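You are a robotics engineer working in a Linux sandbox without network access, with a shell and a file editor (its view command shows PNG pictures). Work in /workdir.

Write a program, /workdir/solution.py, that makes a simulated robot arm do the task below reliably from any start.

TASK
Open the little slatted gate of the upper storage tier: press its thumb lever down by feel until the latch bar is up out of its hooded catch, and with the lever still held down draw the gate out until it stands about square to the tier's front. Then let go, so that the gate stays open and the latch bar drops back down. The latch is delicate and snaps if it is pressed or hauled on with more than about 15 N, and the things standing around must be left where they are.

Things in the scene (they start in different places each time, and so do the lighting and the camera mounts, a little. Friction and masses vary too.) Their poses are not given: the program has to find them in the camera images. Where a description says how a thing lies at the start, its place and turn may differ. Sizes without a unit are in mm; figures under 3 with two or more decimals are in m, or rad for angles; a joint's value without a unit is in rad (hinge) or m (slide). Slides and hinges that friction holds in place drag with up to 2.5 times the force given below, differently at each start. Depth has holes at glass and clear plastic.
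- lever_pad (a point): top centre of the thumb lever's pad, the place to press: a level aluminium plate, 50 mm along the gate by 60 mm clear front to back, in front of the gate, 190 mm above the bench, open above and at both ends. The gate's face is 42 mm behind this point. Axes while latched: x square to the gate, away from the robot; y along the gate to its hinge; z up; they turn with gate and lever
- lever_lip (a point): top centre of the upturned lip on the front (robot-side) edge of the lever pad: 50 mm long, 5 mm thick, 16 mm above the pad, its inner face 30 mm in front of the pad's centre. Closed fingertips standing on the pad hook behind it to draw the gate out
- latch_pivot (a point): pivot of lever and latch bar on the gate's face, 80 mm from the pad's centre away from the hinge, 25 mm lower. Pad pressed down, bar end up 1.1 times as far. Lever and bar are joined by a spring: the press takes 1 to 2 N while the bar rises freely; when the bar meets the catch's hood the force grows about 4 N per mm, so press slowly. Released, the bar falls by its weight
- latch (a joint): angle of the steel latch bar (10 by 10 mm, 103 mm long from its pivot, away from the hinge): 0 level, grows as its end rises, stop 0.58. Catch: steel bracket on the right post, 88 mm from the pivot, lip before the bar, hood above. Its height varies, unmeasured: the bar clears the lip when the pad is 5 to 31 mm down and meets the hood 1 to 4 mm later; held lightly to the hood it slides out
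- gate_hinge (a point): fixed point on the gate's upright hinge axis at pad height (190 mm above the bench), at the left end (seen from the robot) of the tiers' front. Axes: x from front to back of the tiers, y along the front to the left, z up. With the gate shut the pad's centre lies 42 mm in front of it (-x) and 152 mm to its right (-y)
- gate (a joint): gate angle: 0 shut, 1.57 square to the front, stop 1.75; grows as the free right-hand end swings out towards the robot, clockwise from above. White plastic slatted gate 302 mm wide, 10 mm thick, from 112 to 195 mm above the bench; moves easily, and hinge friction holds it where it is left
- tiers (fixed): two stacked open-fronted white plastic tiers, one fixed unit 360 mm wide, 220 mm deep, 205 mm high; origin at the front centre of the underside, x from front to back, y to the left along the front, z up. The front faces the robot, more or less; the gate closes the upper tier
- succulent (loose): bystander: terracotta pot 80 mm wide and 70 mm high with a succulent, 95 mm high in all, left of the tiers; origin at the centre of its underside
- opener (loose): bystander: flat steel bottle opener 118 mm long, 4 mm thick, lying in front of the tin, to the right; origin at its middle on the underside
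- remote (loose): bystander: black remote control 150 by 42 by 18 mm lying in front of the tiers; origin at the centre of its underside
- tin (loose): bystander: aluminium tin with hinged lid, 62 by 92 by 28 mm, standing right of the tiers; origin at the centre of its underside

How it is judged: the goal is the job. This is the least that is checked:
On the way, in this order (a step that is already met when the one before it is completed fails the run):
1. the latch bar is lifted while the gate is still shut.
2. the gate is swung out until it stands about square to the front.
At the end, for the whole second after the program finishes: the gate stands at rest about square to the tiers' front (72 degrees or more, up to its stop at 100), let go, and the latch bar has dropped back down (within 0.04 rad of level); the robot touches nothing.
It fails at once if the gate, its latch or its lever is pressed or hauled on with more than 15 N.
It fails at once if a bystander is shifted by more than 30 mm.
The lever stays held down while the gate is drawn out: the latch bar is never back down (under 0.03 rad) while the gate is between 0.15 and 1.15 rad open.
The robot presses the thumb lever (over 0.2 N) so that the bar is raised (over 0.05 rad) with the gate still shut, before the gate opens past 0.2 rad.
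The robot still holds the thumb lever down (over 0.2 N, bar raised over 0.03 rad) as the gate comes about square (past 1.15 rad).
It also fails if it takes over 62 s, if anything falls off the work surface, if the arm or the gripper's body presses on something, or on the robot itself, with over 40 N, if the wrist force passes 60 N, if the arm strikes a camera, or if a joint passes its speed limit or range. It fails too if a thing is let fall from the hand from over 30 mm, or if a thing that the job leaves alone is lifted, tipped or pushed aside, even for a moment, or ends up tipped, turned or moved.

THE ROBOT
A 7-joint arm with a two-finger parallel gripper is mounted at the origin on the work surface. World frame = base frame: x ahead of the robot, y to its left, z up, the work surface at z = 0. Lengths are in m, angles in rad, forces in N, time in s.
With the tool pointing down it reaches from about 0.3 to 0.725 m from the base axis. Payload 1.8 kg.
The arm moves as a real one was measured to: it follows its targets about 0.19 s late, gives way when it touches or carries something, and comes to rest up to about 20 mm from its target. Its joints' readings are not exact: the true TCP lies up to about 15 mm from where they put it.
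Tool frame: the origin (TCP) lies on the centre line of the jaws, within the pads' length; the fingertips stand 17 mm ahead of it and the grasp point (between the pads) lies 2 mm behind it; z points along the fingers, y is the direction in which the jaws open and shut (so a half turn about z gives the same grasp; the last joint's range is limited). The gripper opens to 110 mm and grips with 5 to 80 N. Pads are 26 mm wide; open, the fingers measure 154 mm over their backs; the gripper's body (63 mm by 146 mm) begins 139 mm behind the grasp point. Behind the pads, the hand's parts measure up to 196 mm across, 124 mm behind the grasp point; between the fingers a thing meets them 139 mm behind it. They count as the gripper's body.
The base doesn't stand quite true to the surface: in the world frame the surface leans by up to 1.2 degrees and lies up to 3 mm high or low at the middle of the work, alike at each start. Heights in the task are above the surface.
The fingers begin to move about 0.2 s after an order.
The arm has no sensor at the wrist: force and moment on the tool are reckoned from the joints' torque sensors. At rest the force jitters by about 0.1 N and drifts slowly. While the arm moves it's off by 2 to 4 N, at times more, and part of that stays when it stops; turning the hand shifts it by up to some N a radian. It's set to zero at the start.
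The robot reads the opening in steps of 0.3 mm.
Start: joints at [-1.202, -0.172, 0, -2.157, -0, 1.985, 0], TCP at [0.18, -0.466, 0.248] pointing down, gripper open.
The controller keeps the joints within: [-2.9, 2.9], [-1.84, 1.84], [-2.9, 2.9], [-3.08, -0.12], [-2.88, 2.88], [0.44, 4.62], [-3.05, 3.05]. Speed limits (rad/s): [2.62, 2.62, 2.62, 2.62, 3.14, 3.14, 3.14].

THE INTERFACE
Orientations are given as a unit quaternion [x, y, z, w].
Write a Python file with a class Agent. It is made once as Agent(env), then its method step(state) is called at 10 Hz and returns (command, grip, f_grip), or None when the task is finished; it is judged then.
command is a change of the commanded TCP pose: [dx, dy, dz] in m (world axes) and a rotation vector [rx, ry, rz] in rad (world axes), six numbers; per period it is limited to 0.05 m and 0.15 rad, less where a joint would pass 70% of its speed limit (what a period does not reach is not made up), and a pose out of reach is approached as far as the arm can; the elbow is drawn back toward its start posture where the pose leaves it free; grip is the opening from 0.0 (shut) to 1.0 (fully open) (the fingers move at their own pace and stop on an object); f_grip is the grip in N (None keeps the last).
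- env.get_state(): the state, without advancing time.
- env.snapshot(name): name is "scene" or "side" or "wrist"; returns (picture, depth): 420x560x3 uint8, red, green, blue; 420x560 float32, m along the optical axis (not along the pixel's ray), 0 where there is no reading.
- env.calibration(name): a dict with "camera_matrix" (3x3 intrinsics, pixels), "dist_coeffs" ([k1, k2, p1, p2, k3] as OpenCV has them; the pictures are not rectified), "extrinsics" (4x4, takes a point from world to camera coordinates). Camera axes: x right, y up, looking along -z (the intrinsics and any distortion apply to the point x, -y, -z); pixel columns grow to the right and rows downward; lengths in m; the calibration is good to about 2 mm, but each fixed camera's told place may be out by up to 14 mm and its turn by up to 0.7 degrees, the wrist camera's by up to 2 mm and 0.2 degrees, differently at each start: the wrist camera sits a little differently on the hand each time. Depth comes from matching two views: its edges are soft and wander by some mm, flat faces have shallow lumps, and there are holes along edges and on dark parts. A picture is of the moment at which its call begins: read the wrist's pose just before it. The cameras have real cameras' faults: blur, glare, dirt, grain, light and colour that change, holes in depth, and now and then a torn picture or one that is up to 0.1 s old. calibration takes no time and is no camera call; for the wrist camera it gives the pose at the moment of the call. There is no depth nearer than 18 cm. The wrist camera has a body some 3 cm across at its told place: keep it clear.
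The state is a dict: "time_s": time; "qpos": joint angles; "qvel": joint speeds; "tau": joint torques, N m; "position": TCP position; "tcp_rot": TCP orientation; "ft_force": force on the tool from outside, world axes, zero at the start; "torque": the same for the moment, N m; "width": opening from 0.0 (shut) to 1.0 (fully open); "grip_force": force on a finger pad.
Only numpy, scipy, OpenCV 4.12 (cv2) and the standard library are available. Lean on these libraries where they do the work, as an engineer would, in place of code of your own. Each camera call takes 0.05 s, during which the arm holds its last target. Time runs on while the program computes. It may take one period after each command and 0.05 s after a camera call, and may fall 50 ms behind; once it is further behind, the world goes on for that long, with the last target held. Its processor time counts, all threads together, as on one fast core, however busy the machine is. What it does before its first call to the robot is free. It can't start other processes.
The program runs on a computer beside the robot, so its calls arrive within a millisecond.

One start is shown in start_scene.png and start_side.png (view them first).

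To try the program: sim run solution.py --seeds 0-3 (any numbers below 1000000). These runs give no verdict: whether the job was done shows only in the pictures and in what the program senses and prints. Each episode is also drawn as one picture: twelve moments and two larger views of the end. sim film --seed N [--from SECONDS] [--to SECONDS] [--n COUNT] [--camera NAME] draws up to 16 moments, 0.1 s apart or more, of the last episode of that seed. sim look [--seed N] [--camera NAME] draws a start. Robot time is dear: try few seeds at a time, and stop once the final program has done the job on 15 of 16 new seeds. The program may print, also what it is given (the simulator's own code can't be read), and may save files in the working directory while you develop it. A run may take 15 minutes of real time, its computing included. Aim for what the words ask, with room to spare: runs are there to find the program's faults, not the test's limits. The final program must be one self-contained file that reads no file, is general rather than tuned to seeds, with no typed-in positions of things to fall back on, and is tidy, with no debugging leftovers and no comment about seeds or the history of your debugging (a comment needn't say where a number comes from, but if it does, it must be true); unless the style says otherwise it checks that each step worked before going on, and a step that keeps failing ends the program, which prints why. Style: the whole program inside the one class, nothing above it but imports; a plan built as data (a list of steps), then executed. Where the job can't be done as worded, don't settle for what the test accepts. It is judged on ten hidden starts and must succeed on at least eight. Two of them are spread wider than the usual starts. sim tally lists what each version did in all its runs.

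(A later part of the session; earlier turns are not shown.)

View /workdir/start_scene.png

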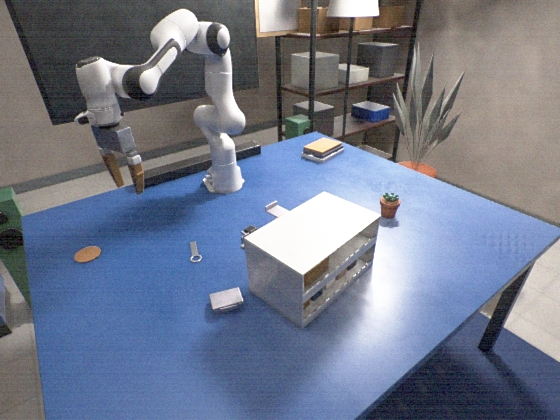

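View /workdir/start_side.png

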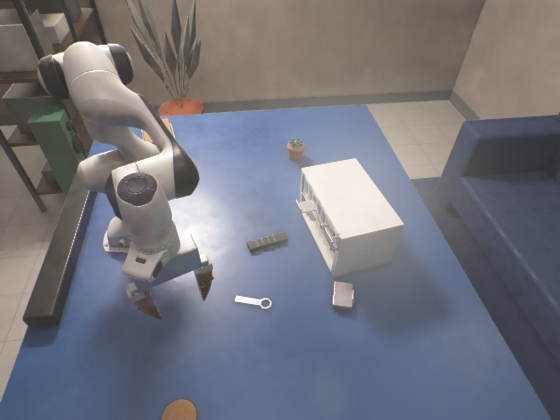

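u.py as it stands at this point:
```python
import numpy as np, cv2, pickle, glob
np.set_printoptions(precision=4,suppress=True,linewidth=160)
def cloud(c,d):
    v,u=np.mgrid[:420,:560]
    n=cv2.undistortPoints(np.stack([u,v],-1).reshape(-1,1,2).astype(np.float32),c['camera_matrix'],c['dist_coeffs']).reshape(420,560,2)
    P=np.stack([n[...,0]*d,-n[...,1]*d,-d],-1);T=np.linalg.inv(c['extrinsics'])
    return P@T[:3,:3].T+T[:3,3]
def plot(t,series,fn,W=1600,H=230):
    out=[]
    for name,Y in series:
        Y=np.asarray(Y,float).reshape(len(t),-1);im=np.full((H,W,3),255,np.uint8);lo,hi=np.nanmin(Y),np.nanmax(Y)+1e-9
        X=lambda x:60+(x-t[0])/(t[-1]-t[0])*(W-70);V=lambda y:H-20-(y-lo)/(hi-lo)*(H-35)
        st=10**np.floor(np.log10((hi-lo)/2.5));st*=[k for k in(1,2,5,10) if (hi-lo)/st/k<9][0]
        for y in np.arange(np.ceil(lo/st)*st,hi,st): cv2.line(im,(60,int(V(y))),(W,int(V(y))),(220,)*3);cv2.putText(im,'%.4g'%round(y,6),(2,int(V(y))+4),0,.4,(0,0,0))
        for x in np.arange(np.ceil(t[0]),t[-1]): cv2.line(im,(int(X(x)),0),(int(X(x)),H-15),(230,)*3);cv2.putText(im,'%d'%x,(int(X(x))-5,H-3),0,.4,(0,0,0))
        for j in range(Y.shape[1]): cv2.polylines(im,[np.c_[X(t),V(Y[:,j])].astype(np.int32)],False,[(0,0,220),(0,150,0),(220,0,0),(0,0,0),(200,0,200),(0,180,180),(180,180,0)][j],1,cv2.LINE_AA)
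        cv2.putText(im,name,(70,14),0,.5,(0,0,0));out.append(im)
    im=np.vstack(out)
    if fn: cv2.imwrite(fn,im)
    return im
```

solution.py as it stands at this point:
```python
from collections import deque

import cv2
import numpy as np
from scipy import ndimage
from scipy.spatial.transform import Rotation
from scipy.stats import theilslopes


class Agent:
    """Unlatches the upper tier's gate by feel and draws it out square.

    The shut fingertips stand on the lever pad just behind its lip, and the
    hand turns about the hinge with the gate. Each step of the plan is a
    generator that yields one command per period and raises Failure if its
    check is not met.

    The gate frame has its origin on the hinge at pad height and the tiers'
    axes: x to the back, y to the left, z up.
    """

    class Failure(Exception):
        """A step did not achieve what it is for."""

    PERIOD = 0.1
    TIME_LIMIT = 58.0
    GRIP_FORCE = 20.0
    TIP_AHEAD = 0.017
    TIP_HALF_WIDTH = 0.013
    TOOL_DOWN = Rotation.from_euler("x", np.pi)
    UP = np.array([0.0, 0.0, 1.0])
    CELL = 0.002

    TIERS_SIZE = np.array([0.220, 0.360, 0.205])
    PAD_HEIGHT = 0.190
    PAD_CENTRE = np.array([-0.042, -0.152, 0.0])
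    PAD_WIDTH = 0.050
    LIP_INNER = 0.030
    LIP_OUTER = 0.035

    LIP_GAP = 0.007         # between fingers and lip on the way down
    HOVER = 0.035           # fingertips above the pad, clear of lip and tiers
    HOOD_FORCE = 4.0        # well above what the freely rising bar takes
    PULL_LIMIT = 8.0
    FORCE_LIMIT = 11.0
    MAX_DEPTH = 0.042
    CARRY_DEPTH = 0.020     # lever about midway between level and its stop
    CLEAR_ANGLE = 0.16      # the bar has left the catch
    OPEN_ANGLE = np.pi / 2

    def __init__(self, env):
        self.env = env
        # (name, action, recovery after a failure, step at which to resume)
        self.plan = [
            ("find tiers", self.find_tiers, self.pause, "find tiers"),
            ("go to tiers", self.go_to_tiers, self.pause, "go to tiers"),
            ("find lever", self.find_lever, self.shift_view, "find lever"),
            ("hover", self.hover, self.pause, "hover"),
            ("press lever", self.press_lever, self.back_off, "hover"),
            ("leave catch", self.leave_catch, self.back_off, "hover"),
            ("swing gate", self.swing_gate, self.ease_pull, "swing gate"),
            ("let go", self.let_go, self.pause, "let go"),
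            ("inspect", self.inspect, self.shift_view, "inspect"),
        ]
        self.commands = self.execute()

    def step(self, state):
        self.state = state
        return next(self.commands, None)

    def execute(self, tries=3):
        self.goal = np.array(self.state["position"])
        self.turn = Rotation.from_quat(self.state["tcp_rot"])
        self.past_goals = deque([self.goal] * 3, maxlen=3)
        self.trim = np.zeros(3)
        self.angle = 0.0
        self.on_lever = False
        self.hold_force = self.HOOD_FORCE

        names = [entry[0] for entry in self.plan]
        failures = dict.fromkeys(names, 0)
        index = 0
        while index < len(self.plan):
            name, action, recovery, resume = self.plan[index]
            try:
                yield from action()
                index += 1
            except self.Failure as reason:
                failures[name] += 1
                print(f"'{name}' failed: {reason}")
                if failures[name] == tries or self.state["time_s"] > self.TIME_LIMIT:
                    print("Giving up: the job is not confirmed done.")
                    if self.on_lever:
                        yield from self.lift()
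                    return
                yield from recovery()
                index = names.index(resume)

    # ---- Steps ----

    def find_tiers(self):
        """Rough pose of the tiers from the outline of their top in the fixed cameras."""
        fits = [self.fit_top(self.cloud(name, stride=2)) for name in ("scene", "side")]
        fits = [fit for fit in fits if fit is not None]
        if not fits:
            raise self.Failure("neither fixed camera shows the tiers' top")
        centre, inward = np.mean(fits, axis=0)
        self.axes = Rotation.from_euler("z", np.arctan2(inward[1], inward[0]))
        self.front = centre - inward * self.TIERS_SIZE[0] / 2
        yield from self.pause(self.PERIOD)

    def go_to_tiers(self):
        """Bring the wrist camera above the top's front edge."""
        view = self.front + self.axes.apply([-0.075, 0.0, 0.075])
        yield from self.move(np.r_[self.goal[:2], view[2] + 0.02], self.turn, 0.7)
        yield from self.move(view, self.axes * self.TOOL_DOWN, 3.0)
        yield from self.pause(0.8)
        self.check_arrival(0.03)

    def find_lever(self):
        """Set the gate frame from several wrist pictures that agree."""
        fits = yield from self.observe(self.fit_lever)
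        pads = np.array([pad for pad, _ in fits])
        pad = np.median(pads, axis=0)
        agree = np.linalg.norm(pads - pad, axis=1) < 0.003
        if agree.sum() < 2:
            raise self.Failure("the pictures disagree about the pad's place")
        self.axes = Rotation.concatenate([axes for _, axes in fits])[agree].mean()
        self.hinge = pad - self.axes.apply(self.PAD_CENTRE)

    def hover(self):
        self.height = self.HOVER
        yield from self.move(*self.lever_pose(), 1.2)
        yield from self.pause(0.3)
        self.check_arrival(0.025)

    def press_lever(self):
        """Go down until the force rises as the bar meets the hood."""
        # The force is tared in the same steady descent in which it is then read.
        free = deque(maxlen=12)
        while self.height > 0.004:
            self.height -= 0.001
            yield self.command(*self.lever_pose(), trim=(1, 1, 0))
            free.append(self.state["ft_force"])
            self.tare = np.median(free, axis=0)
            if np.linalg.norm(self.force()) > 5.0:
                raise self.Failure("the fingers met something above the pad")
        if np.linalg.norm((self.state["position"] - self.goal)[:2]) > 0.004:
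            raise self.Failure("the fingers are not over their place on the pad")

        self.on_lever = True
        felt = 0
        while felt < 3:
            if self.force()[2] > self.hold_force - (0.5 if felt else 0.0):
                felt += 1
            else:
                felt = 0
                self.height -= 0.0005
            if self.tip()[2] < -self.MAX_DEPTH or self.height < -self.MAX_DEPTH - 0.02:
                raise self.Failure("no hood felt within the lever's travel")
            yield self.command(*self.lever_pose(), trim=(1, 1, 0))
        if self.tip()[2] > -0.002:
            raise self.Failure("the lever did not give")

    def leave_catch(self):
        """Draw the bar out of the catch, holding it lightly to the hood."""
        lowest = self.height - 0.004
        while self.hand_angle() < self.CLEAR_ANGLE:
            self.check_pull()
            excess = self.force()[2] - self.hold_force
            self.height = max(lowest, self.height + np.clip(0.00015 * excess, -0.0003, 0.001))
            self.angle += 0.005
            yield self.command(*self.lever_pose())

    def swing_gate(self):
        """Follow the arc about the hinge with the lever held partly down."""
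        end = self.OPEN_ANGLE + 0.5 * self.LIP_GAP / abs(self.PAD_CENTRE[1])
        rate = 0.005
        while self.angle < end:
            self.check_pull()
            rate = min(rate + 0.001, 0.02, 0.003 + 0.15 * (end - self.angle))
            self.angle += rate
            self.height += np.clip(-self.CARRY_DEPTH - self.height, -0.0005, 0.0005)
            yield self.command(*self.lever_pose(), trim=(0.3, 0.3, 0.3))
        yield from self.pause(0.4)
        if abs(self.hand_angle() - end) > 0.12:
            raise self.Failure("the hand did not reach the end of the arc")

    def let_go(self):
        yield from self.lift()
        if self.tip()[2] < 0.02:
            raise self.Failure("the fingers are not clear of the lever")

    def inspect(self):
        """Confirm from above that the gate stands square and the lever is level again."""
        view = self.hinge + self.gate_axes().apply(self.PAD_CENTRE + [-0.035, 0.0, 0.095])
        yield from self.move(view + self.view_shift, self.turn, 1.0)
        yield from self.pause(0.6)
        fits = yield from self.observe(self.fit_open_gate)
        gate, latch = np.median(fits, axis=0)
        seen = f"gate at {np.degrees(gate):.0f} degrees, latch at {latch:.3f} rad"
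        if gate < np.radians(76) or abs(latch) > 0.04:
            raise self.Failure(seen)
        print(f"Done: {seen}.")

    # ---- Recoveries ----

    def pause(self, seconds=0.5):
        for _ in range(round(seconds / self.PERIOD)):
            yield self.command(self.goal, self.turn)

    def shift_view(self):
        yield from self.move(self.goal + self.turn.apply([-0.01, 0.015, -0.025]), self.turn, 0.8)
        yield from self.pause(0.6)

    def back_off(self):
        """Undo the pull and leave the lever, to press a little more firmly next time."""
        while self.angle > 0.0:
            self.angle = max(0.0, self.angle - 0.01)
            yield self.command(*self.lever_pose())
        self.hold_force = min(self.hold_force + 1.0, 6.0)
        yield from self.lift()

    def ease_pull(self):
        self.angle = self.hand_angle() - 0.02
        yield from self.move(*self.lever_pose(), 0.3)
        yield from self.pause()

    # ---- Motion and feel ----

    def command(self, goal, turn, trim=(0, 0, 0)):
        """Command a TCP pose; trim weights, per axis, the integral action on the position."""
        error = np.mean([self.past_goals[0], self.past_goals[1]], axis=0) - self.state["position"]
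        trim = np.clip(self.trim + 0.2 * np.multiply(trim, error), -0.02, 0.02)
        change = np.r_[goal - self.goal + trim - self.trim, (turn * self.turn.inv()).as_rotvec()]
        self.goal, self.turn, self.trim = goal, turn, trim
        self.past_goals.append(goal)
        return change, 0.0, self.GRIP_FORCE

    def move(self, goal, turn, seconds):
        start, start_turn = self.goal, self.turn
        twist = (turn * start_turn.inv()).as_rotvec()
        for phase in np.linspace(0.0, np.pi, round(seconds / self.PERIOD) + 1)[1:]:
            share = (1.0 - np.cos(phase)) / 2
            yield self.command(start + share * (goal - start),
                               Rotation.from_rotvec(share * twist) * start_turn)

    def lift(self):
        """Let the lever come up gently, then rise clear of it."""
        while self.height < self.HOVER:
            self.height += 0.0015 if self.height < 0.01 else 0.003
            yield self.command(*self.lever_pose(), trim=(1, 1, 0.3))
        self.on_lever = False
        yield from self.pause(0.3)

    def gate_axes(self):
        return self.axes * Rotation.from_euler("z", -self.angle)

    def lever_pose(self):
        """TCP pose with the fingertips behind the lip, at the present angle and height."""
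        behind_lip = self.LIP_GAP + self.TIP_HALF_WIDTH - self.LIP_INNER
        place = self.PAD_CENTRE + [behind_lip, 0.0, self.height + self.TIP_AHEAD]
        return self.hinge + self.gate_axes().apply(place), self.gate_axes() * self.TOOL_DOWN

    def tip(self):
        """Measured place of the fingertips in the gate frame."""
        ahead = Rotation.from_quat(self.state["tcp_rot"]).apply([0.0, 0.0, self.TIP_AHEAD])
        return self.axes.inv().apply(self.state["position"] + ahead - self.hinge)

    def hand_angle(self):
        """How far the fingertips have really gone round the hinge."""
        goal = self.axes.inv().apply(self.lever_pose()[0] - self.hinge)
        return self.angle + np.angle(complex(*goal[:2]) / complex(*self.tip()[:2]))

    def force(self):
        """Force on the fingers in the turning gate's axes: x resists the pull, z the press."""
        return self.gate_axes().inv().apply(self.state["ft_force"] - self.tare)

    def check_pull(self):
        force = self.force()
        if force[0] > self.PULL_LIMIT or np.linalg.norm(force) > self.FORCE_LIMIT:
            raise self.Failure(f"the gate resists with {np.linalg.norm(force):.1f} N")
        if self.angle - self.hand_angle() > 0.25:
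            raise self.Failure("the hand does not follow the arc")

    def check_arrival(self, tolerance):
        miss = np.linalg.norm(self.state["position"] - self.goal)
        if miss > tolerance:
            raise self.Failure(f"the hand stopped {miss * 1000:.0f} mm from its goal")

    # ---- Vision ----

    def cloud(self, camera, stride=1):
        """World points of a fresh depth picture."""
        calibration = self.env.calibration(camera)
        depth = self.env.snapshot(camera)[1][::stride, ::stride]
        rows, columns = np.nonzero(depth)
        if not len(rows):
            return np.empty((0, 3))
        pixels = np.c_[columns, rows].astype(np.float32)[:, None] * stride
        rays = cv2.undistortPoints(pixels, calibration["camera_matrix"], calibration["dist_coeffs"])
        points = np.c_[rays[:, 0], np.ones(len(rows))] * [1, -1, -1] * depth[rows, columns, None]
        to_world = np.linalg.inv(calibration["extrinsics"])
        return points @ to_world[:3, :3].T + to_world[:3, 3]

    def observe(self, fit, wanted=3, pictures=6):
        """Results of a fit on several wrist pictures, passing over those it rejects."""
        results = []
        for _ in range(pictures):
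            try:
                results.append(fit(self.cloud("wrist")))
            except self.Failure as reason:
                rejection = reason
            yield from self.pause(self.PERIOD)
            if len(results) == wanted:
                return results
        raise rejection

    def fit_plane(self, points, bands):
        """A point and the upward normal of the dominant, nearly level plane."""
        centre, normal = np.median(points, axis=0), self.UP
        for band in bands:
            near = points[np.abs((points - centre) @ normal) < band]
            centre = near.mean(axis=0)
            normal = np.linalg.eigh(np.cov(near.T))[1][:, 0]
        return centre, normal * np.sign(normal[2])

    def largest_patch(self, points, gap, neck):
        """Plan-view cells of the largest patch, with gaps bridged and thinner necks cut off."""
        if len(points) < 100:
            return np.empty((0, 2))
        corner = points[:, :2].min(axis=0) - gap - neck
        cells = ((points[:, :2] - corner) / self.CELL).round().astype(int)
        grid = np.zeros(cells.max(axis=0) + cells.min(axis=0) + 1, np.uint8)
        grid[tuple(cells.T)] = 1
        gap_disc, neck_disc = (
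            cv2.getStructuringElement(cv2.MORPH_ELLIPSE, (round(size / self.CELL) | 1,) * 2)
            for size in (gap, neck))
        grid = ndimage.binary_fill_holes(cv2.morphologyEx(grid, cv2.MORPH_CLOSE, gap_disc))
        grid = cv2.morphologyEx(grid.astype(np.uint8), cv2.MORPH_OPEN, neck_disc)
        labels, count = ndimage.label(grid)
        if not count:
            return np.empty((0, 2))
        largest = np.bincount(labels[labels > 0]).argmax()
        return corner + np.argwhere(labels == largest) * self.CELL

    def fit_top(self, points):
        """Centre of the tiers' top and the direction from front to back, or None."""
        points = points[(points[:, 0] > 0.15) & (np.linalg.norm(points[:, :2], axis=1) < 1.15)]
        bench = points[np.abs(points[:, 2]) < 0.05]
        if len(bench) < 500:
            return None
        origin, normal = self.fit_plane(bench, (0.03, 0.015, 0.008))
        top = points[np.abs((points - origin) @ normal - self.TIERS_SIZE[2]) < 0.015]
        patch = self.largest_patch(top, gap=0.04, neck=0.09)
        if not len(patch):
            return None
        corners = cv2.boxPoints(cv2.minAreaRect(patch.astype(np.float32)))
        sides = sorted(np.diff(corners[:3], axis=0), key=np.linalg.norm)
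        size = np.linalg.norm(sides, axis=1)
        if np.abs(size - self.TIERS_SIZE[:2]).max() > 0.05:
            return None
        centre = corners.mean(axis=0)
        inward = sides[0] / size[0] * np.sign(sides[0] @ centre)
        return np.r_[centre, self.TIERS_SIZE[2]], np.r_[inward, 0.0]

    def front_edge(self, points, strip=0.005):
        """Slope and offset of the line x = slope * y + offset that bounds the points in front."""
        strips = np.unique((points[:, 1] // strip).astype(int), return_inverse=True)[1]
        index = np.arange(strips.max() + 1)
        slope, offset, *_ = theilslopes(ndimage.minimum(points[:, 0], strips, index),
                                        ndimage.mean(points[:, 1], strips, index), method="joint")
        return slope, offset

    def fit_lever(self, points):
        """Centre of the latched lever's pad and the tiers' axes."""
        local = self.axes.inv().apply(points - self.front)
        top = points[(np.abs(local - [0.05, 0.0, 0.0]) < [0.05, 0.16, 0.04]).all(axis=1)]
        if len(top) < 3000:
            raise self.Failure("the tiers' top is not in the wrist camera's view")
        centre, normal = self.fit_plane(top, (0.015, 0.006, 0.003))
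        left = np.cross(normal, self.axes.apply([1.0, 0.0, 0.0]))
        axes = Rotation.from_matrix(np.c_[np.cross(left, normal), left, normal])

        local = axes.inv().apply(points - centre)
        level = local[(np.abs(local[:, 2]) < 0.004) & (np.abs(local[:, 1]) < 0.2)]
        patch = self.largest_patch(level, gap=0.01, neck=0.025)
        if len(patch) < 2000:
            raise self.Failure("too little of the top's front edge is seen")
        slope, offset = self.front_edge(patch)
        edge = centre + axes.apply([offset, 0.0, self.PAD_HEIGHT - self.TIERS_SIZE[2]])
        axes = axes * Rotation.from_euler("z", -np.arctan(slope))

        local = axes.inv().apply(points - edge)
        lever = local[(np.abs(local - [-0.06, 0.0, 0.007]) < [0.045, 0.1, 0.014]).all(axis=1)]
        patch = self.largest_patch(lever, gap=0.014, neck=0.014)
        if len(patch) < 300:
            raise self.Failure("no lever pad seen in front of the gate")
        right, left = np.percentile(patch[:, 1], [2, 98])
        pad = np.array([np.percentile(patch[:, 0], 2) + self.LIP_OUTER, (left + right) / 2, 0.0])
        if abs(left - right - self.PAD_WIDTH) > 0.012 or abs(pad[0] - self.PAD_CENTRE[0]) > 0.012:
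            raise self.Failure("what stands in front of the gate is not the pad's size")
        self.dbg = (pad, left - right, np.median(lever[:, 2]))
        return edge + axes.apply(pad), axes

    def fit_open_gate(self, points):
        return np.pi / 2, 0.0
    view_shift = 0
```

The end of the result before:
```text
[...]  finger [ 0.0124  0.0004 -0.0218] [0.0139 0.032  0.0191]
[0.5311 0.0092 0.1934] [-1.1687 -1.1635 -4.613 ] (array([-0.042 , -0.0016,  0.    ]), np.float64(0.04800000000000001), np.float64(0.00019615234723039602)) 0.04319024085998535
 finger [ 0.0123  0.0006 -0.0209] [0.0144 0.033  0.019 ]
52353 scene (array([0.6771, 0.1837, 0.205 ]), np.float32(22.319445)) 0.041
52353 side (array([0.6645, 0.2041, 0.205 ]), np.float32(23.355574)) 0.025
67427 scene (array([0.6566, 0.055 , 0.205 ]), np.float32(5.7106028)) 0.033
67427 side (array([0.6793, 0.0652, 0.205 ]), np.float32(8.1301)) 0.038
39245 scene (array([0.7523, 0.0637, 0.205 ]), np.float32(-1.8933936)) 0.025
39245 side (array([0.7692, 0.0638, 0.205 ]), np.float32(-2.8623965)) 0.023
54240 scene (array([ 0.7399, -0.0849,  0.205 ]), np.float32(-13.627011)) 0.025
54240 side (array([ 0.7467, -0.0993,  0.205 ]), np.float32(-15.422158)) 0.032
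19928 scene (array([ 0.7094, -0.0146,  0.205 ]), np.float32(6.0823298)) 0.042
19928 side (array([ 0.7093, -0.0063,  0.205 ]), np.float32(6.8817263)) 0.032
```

```bash
cd /workdir; cat > wrap.txt <<'E'

import pickle
Base=Agent
class Agent(Base):
    def __init__(s,env):
        super().__init__(env); s.log=[]; s.shots=[]; s.tag=''; s.k=None
        def w(n,f):
            def g():
                s.tag=n; yield from f()
            return g
        s.plan=[(n,w(n,a),w('rec',r),x) for n,a,r,x in s.plan]
        o=s
        class E:
            def calibration(_,n): _.c=env.calibration(n); return _.c
            def snapshot(_,n):
                r=env.snapshot(n); o.shots.append((o.tag,n,_.c)+tuple(r)); return r
        s.real=env; s.env=E()
    def step(s,st):
        if s.k is None: s.k=int(abs(s.real.calibration('scene')['extrinsics'][0][3])*1e7)%100000
        r=super().step(st)
        if hasattr(s,'tare'): s.log.append((s.tag,st['time_s'],s.tip(),s.force(),s.height,s.angle,s.hand_angle(),s.trim,st))
        if r is None:
            pickle.dump((s.log,s.shots,getattr(s,'hinge',None),s.axes.as_quat(),s.angle),open('/workdir/d/r_%d.pk'%s.k,'wb'))
            o='key %d'%s.k
            for n in ['press lever','leave catch','swing gate','let go']:
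                L=[l for l in s.log if l[0]==n]
                if L: o+=' | %s t%.1f z%.1f Fmax%.1f'%(n[:5],L[-1][1],L[-1][2][2]*1e3,max(np.linalg.norm(l[3]) for l in L))
            print(o, 'hinge',getattr(s,'hinge',np.zeros(3)).round(3),'yaw %.0f'%s.axes.as_euler('xyz',True)[2])
        return r
E
cat > pl.py <<'E'
from u import *
import sys
pl=[];ims=[]
for k in sys.argv[1:]:
    log,sh,h,ax,an=pickle.load(open(f'd/r_{k}.pk','rb'))
    g=lambda i:np.array([l[i] for l in log]);t=g(1);tip=g(2)
    pl.append(plot(t,[(k+' tipz,height,radius-160.6, lag mm',np.c_[tip[:,2],g(4),np.hypot(tip[:,0],tip[:,1])-.1606,(g(5)-g(6))*.16]*1e3),('force',g(3))],None,H=250))
    r=[]
    for s in (sh[2],sh[-1]):
        P=cloud(s[2],s[4]);hh=cv2.applyColorMap(np.clip((P[...,2]-h[2]+.05)/.08*255,0,255).astype(np.uint8),cv2.COLORMAP_JET);hh[s[4]==0]=0
        r+=[s[3][...,::-1],hh]
    ims.append(np.hstack(r))
cv2.imwrite('b.png',np.vstack(pl));cv2.imwrite('a.png',np.vstack(ims))
E
cat solution.py wrap.txt > dbg.py; sim run dbg.py --seeds 0-1; python3 pl.py 50163 52353
```

View /workdir/b.png

View /workdir/a.png

```text
seed 0: ran (37.1 s)
  peaks (forces smoothed over 0.04 s; joint_speed as a share of its limit): {'wrist_N': 6.15, 'joint_speed': 0.17}
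  printed:
    Done: gate at 90 degrees, latch at 0.000 rad.
    key 50163 | press t17.4 z-24.0 Fmax5.1 | leave t22.1 z-32.3 Fmax6.4 | swing t30.4 z-21.5 Fmax8.9 | let g t33.6 z33.3 Fmax7.2 hinge [0.583 0.157 0.192] yaw -5
seed 1: ran (37.9 s)
  peaks (forces smoothed over 0.04 s; joint_speed as a share of its limit): {'wrist_N': 8.1, 'joint_speed': 0.22}
  printed:
    Done: gate at 90 degrees, latch at 0.000 rad.
    key 52353 | press t18.1 z-27.6 Fmax5.8 | leave t22.9 z-36.6 Fmax6.6 | swing t31.2 z-20.6 Fmax8.6 | let g t34.5 z29.9 Fmax7.2 hinge [0.517 0.294 0.189] yaw 23
seed 0 drawn, picture: /workdir/pics/film_10_0.png
seed 1 drawn, picture: /workdir/pics/film_10_1.png
2 run
```

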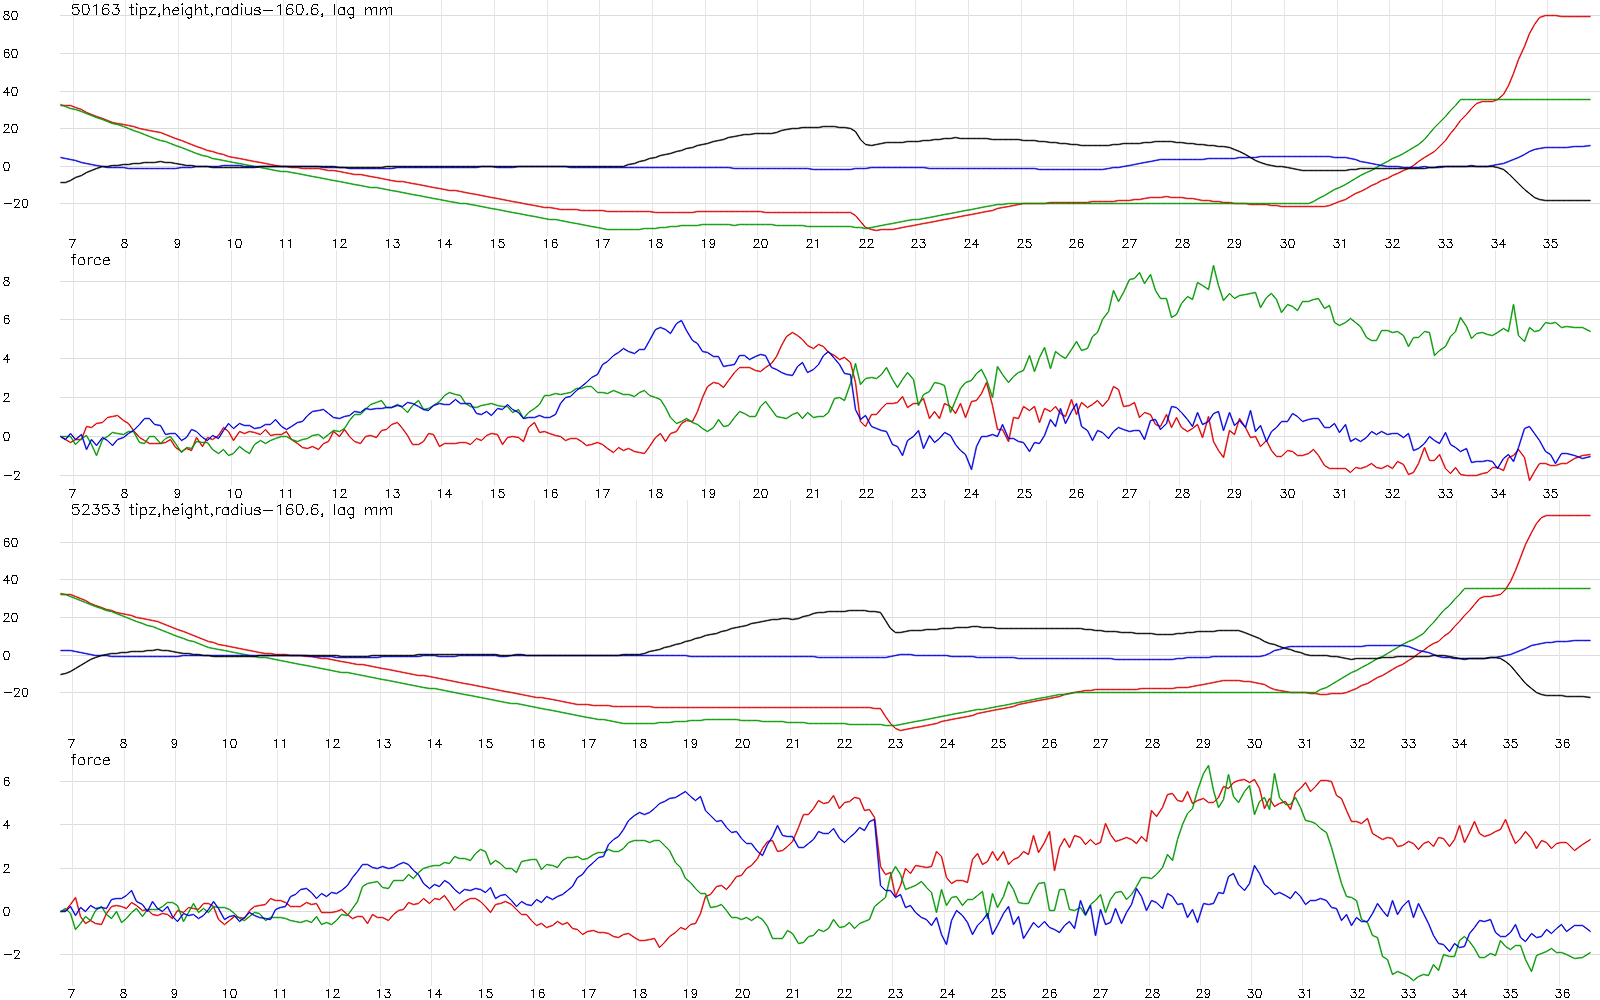

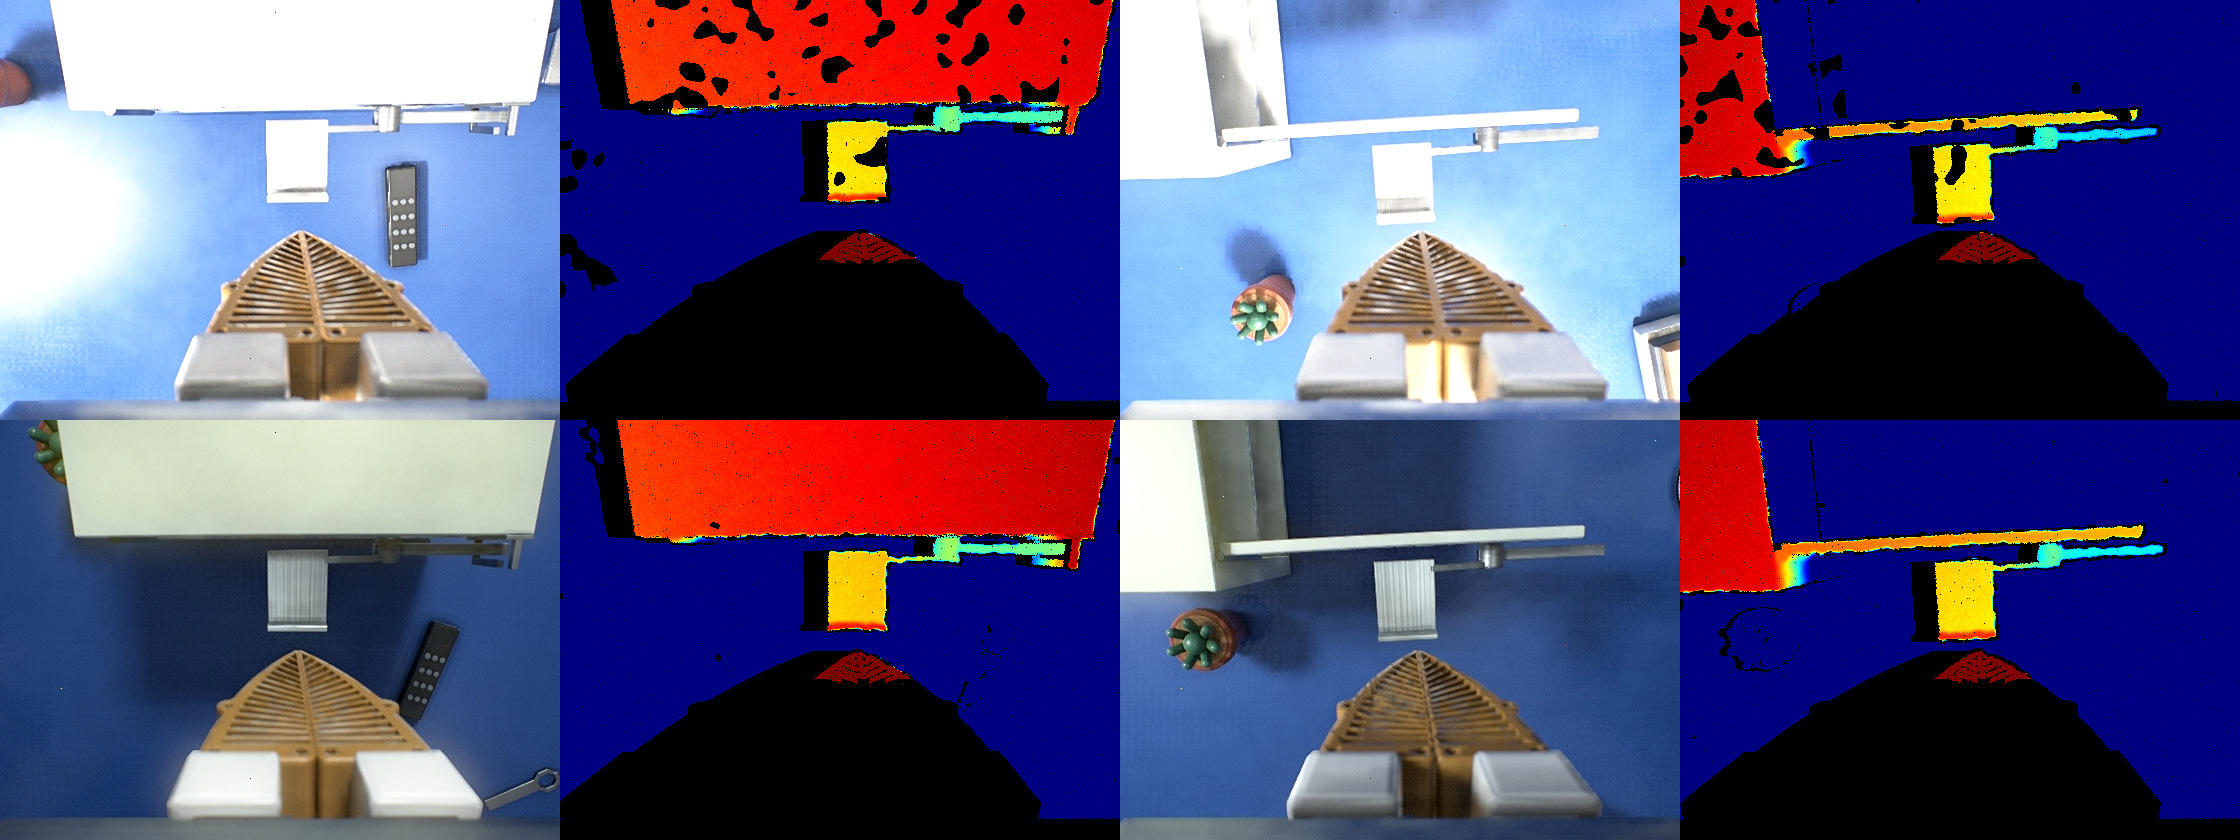

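```bash
cd /workdir; python3 - <<'E'
s=open('solution.py').read()
def rep(a,b):
    global s
    assert s.count(a)==1,a
    s=s.replace(a,b)
s=s[:s.index("    def fit_open_gate")]+'''    def fit_open_gate(self, points):
        """Gate angle from its top rail, and latch angle from the pad's height against the rail."""
        local = self.axes.inv().apply(points - self.hinge)
        local = local[local[:, 0] < -0.03]
        radius = np.linalg.norm(local[:, :2], axis=1)
        beside_pad = np.abs(radius - np.linalg.norm(self.PAD_CENTRE)) > 0.045
        rail = local[(np.abs(local[:, 2] - self.RAIL_ABOVE_PAD) < 0.01) & beside_pad & (radius < 0.29)]
        if len(rail) < 200:
            raise self.Failure("no gate seen standing out from the tiers")
        gate = np.median(np.arctan2(-rail[:, 0], -rail[:, 1]))

        unturn = Rotation.from_euler("z", gate)
        rail, local = unturn.apply(rail[::len(rail) // 200]), unturn.apply(local)
        pad = local[(np.abs(local - self.PAD_CENTRE) < [0.018, 0.015, 0.06]).all(axis=1)]
        if len(pad) < 100:
            raise self.Failure("no lever pad seen on the open gate")
        slope, offset, *_ = theilslopes(rail[:, 2], rail[:, 1], method="joint")
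        level = slope * self.PAD_CENTRE[1] + offset - self.RAIL_ABOVE_PAD
        return gate, (level - np.median(pad[:, 2])) / self.PIVOT_ALONG
'''
rep("        self.dbg = (pad, left - right, np.median(lever[:, 2]))\n","")
rep("    LIP_OUTER = 0.035\n","    LIP_OUTER = 0.035\n    PIVOT_ALONG = 0.080\n    PIVOT_BELOW = 0.025\n    RAIL_ABOVE_PAD = 0.005\n")
rep("PULL_LIMIT = 8.0","PULL_LIMIT = 9.0")
rep("    OPEN_ANGLE = np.pi / 2\n","    OPEN_ANGLE = np.pi / 2\n    INWARD_CREEP = 0.004    # m per rad; sliding toward the pivot would wedge the fingers\n")
rep('''            ("inspect", self''','''            ("stand back", self.stand_back, self.pause, "stand back"),
            ("inspect", self''')
rep('''    def inspect(self):
        """Confirm from above that the gate stands square and the lever is level again."""
        view = self.hinge + self.gate_axes().apply(self.PAD_CENTRE + [-0.035, 0.0, 0.095])
        yield from self.move(view + self.view_shift, self.turn, 1.0)
        yield from self.pause(0.6)
''','''    def stand_back(self):
        view = self.hinge + self.gate_axes().apply(self.PAD_CENTRE + [-0.035, 0.0, 0.095])
        yield from self.move(view, self.turn, 1.0)
        yield from self.pause(0.6)
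        self.check_arrival(0.03)

    def inspect(self):
        """Confirm from above that the gate stands square and the lever is level again."""
''')
a=s.index("        felt = 0\n        while felt");b=s.index("            if self.tip()[2] < -self.MAX")
s=s[:a]+'''        heights = deque([np.inf], maxlen=5)
        while True:
            heights.append(self.tip()[2])
            stalled = heights[0] - heights[-1] < 0.001
            if self.force()[2] > self.hold_force + (0.0 if stalled else 3.0):
                break
            self.height -= 0.0005
'''+s[b:]
rep('"""Go down until the force rises as the bar meets the hood."""','"""Go down until the fingers stall and the force rises: the bar has met the hood."""')
rep('''        place = self.PAD_CENTRE + [behind_lip, 0.0, self.height + self.TIP_AHEAD]
''','''        above_pivot = self.PIVOT_BELOW + min(self.height, 0.0)
        lever_arc = np.sqrt(self.PIVOT_ALONG ** 2 + self.PIVOT_BELOW ** 2 - above_pivot ** 2)
        inward = lever_arc - self.PIVOT_ALONG + self.INWARD_CREEP * self.angle
        place = self.PAD_CENTRE + [behind_lip, inward, self.height + self.TIP_AHEAD]
''')
rep('''        end = self.OPEN_ANGLE + 0.5 * self.LIP_GAP / abs(self.PAD_CENTRE[1])
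        rate = 0.005
        while self.angle < end:
            self.check_pull()
            rate = min(rate + 0.001, 0.02, 0.003 + 0.15 * (end - self.angle))
''','''        rate = 0.005
        while self.angle < self.OPEN_ANGLE:
            # Turning the hand shifts the force reading, so the tare follows it slowly.
            self.tare += 0.03 * (self.state["ft_force"] - self.tare)
            self.check_pull()
            rate = min(rate + 0.001, 0.016, 0.003 + 0.1 * (self.OPEN_ANGLE - self.angle))
''')
rep("self.hand_angle() - end)","self.hand_angle() - self.OPEN_ANGLE)")
open('solution.py','w').write(s)
E
cat > t2.py <<'E'
from u import *
import sys
from solution import Agent, Rotation
for k in sys.argv[1:]:
    log,sh,h,ax,an=pickle.load(open(f'd/r_{k}.pk','rb'))
    a=Agent(None);a.hinge=h;a.axes=Rotation.from_quat(ax)
    s=sh[-1];P=cloud(s[2],s[4])[s[4]>0];g,l=a.fit_open_gate(P)
    L=Rotation.from_euler('z',g).apply(a.axes.inv().apply(P-h))-a.PAD_CENTRE
    p=L[(abs(L-[-.015,0,.005])<[.03,.06,.015]).all(1)]
    print(k,np.degrees([g,an]),round(l,4),'pad off y',np.percentile(p[:,1],[2,98]).mean().round(4),'x',(np.percentile(p[:,0],1)+.035).round(4),'z',np.median(p[:,2]).round(4))
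E
python3 t2.py 50163 52353
cat solution.py wrap.txt > dbg.py; sim run dbg.py --seeds 1-4; python3 pl.py 52353 67427 39245 54240; python3 t2.py 52353 67427 39245 54240
```

View /workdir/b.png

```text
50163 [87.2494 91.4153] -0.0114 pad off y 0.0111 x -0.0047 z 0.0055
52353 [86.8341 91.3739] -0.013 pad off y 0.0136 x -0.0048 z 0.0058
seed 1: ran (39.7 s)
  peaks (forces smoothed over 0.04 s; joint_speed as a share of its limit): {'wrist_N': 6.81, 'joint_speed': 0.22}
  printed:
    Done: gate at 85 degrees, latch at -0.011 rad.
    key 52353 | press t18.1 z-28.8 Fmax5.7 | leave t23.2 z-37.7 Fmax7.3 | swing t33.0 z-19.9 Fmax3.7 | let g t36.2 z32.0 Fmax5.3 hinge [0.517 0.294 0.189] yaw 23
seed 2: ran (36.8 s)
  peaks (forces smoothed over 0.04 s; joint_speed as a share of its limit): {'wrist_N': 6.05, 'joint_speed': 0.19}
  printed:
    Done: gate at 86 degrees, latch at -0.011 rad.
    key 67427 | press t15.3 z-15.5 Fmax4.4 | leave t20.4 z-23.0 Fmax6.7 | swing t30.1 z-21.5 Fmax3.0 | let g t33.4 z33.4 Fmax4.5 hinge [0.536 0.182 0.19 ] yaw 8
seed 3: ran (37.8 s)
  peaks (forces smoothed over 0.04 s; joint_speed as a share of its limit): {'wrist_N': 5.71, 'joint_speed': 0.18}
  printed:
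    Done: gate at 85 degrees, latch at -0.011 rad.
    key 39245 | press t16.4 z-22.0 Fmax4.4 | leave t21.4 z-26.3 Fmax6.5 | swing t31.1 z-22.0 Fmax3.5 | let g t34.4 z33.2 Fmax4.5 hinge [0.663 0.217 0.193] yaw -2
seed 4: ran (38.3 s)
  peaks (forces smoothed over 0.04 s; joint_speed as a share of its limit): {'wrist_N': 5.52, 'joint_speed': 0.15}
  printed:
    Done: gate at 85 degrees, latch at -0.010 rad.
    key 54240 | press t16.9 z-24.6 Fmax4.3 | leave t21.8 z-31.4 Fmax6.0 | swing t31.6 z-22.0 Fmax3.2 | let g t34.9 z33.6 Fmax3.8 hinge [0.684 0.082 0.189] yaw -13
seed 1 drawn, picture: /workdir/pics/film_14_1.png
seed 2 drawn, picture: /workdir/pics/film_14_2.png
seed 3 drawn, picture: /workdir/pics/film_14_3.png
seed 4 drawn, picture: /workdir/pics/film_14_4.png
4 run
52353 [85.2093 90.1497] -0.0123 pad off y 0.0142 x -0.0048 z 0.0058
67427 [85.8602 90.0435] -0.0097 pad off y 0.0109 x -0.0051 z 0.0057
39245 [84.7275 90.0435] -0.0108 pad off y 0.0089 x -0.0048 z 0.0063
54240 [84.5375 90.1603] -0.0102 pad off y 0.0106 x -0.0053 z 0.0062
```

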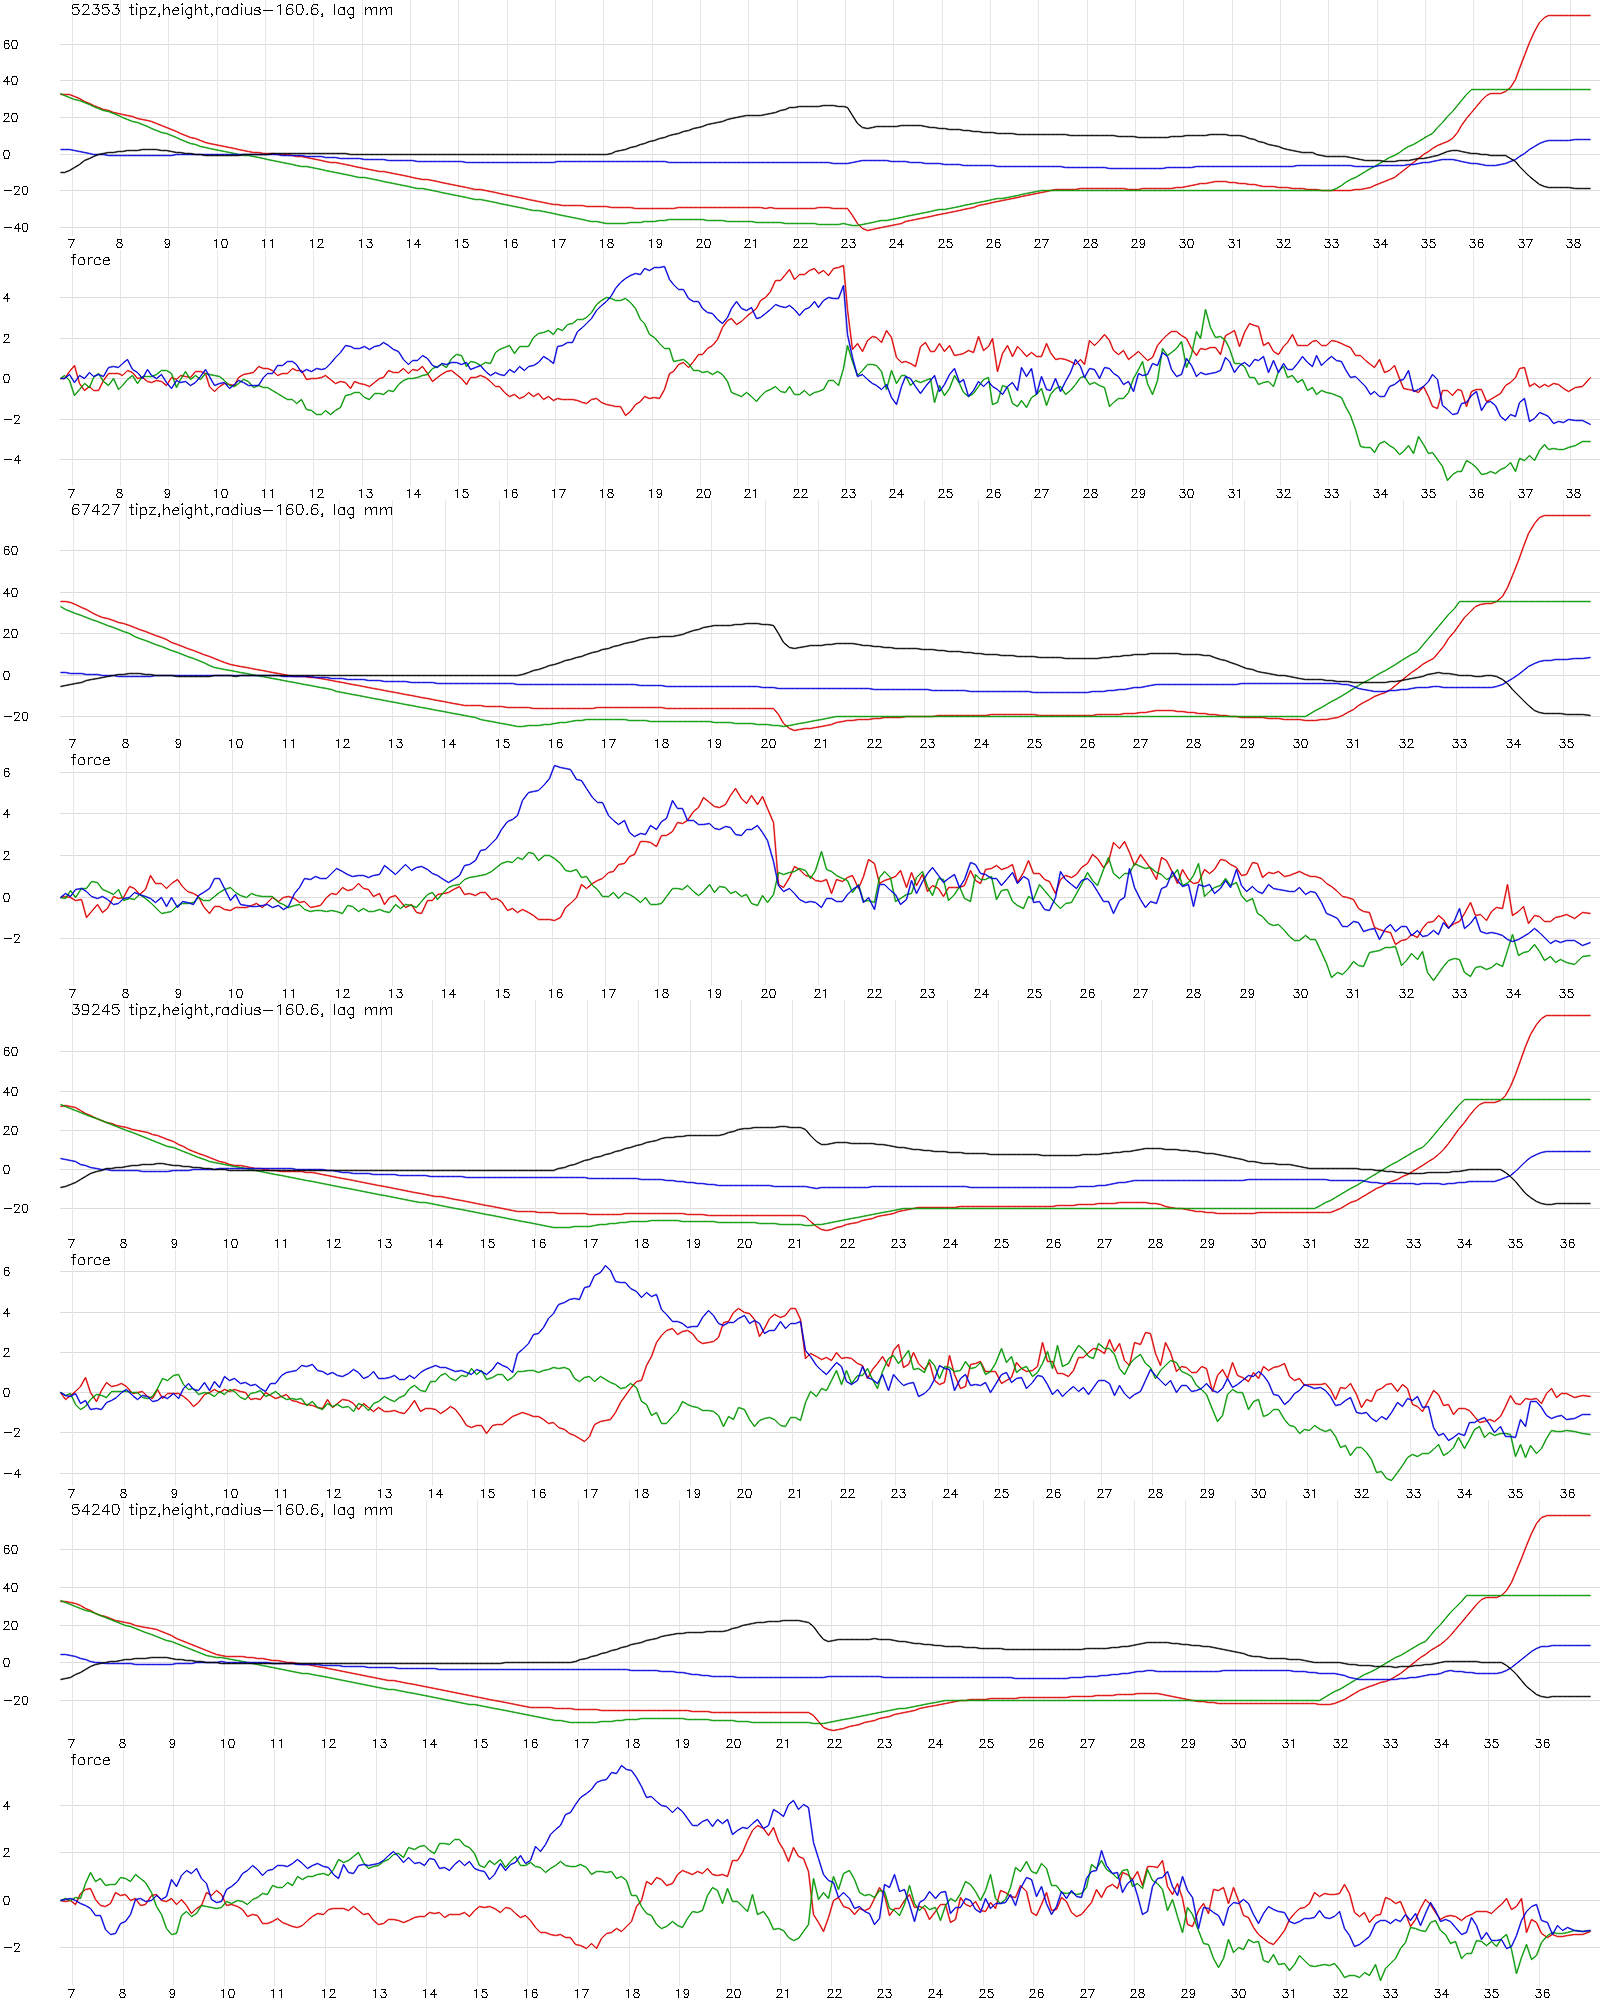

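```bash
cd /workdir; python3 - <<'E'
s=open('solution.py').read()
def rep(a,b):
    global s
    assert s.count(a)==1,a
    s=s.replace(a,b)
rep("CARRY_DEPTH = 0.020     # lever about midway between level and its stop","CARRY_DEPTH = 0.018     # lever well down, and well short of its stop")
rep("    OPEN_ANGLE = np.pi / 2\n    INWARD_CREEP = 0.004 ","    INWARD_CREEP = 0.006 ")
rep("would wedge the fingers\n","would wedge the fingers\n    OPEN_ANGLE = np.pi / 2 + LIP_GAP / abs(PAD_CENTRE[1])\n")
rep("    RAIL_ABOVE_PAD = 0.005\n","    RAIL_ABOVE_PAD = 0.005\n    GATE_THICKNESS = 0.010\n")
rep("np.arctan2(-rail[:, 0], -rail[:, 1]))","np.arctan2(-rail[:, 0], -rail[:, 1])\n                         + self.GATE_THICKNESS / 2 / np.linalg.norm(rail[:, :2], axis=1))")
rep('''            ("press lever", self.press_lever, self.back_off, "hover"),
            ("leave catch", self.leave_catch, self.back_off, "hover"),
''','''            ("approach pad", self.approach_pad, self.lift, "go to tiers"),
            ("press lever", self.press_lever, self.lift, "go to tiers"),
            ("leave catch", self.leave_catch, self.undo_pull, "press lever"),
''')
rep('''    def press_lever(self):
        """Go down until the fingers stall and the force rises: the bar has met the hood."""
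        # The force is tared in the same steady descent in which it is then read.
''','''    def approach_pad(self):
        """Go down to just above the pad, taring the force in the motion in which it is read."""
''')
rep('''
        self.on_lever = True
''','''
    def press_lever(self):
        """Go down until the fingers stall and the force rises: the bar has met the hood."""
        self.on_lever = True
''')
rep('''    def back_off(self):
        """Undo the pull and leave the lever, to press a little more firmly next time."""''','''    def undo_pull(self):
        """Take the load off the catch's lip, to press a little more firmly next time."""''')
rep("self.angle - 0.01)","self.angle - 0.015)")
rep("6.0)\n        yield from self.lift()\n","6.0)\n")
rep('''        rail = local[(np.abs(local[:, 2] - self.RAIL_ABOVE_PAD) < 0.01) & beside_pad & (radius < 0.29)]
''','''        rail_high = np.abs(local[:, 2] - self.RAIL_ABOVE_PAD) < 0.015
        rail = local[rail_high & beside_pad & (radius < 0.29)]
''')
open('solution.py','w').write(s)
E
cat solution.py wrap.txt > dbg.py; cp dbg.py fault.py; cat >> fault.py <<'E'
    first=True
    def press_lever(s):
        for c in Base.press_lever(s):
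            yield c
            if s.first and s.tip()[2]<-.012: s.first=False; return
E
sim run fault.py --seeds 1; python3 pl.py 52353
```

View /workdir/b.png

```text
seed 1: ran (45.7 s)
  peaks (forces smoothed over 0.04 s; joint_speed as a share of its limit): {'wrist_N': 9.53, 'joint_speed': 0.22}
  printed:
    'leave catch' failed: the gate resists with 10.1 N
    Done: gate at 90 degrees, latch at -0.014 rad.
    key 52353 | press t23.2 z-28.8 Fmax5.6 | leave t29.4 z-37.5 Fmax9.7 | swing t39.1 z-18.8 Fmax3.0 | let g t42.2 z34.9 Fmax4.5 hinge [0.517 0.294 0.189] yaw 23
seed 1 drawn, picture: /workdir/pics/film_15_1.png
1 run
```

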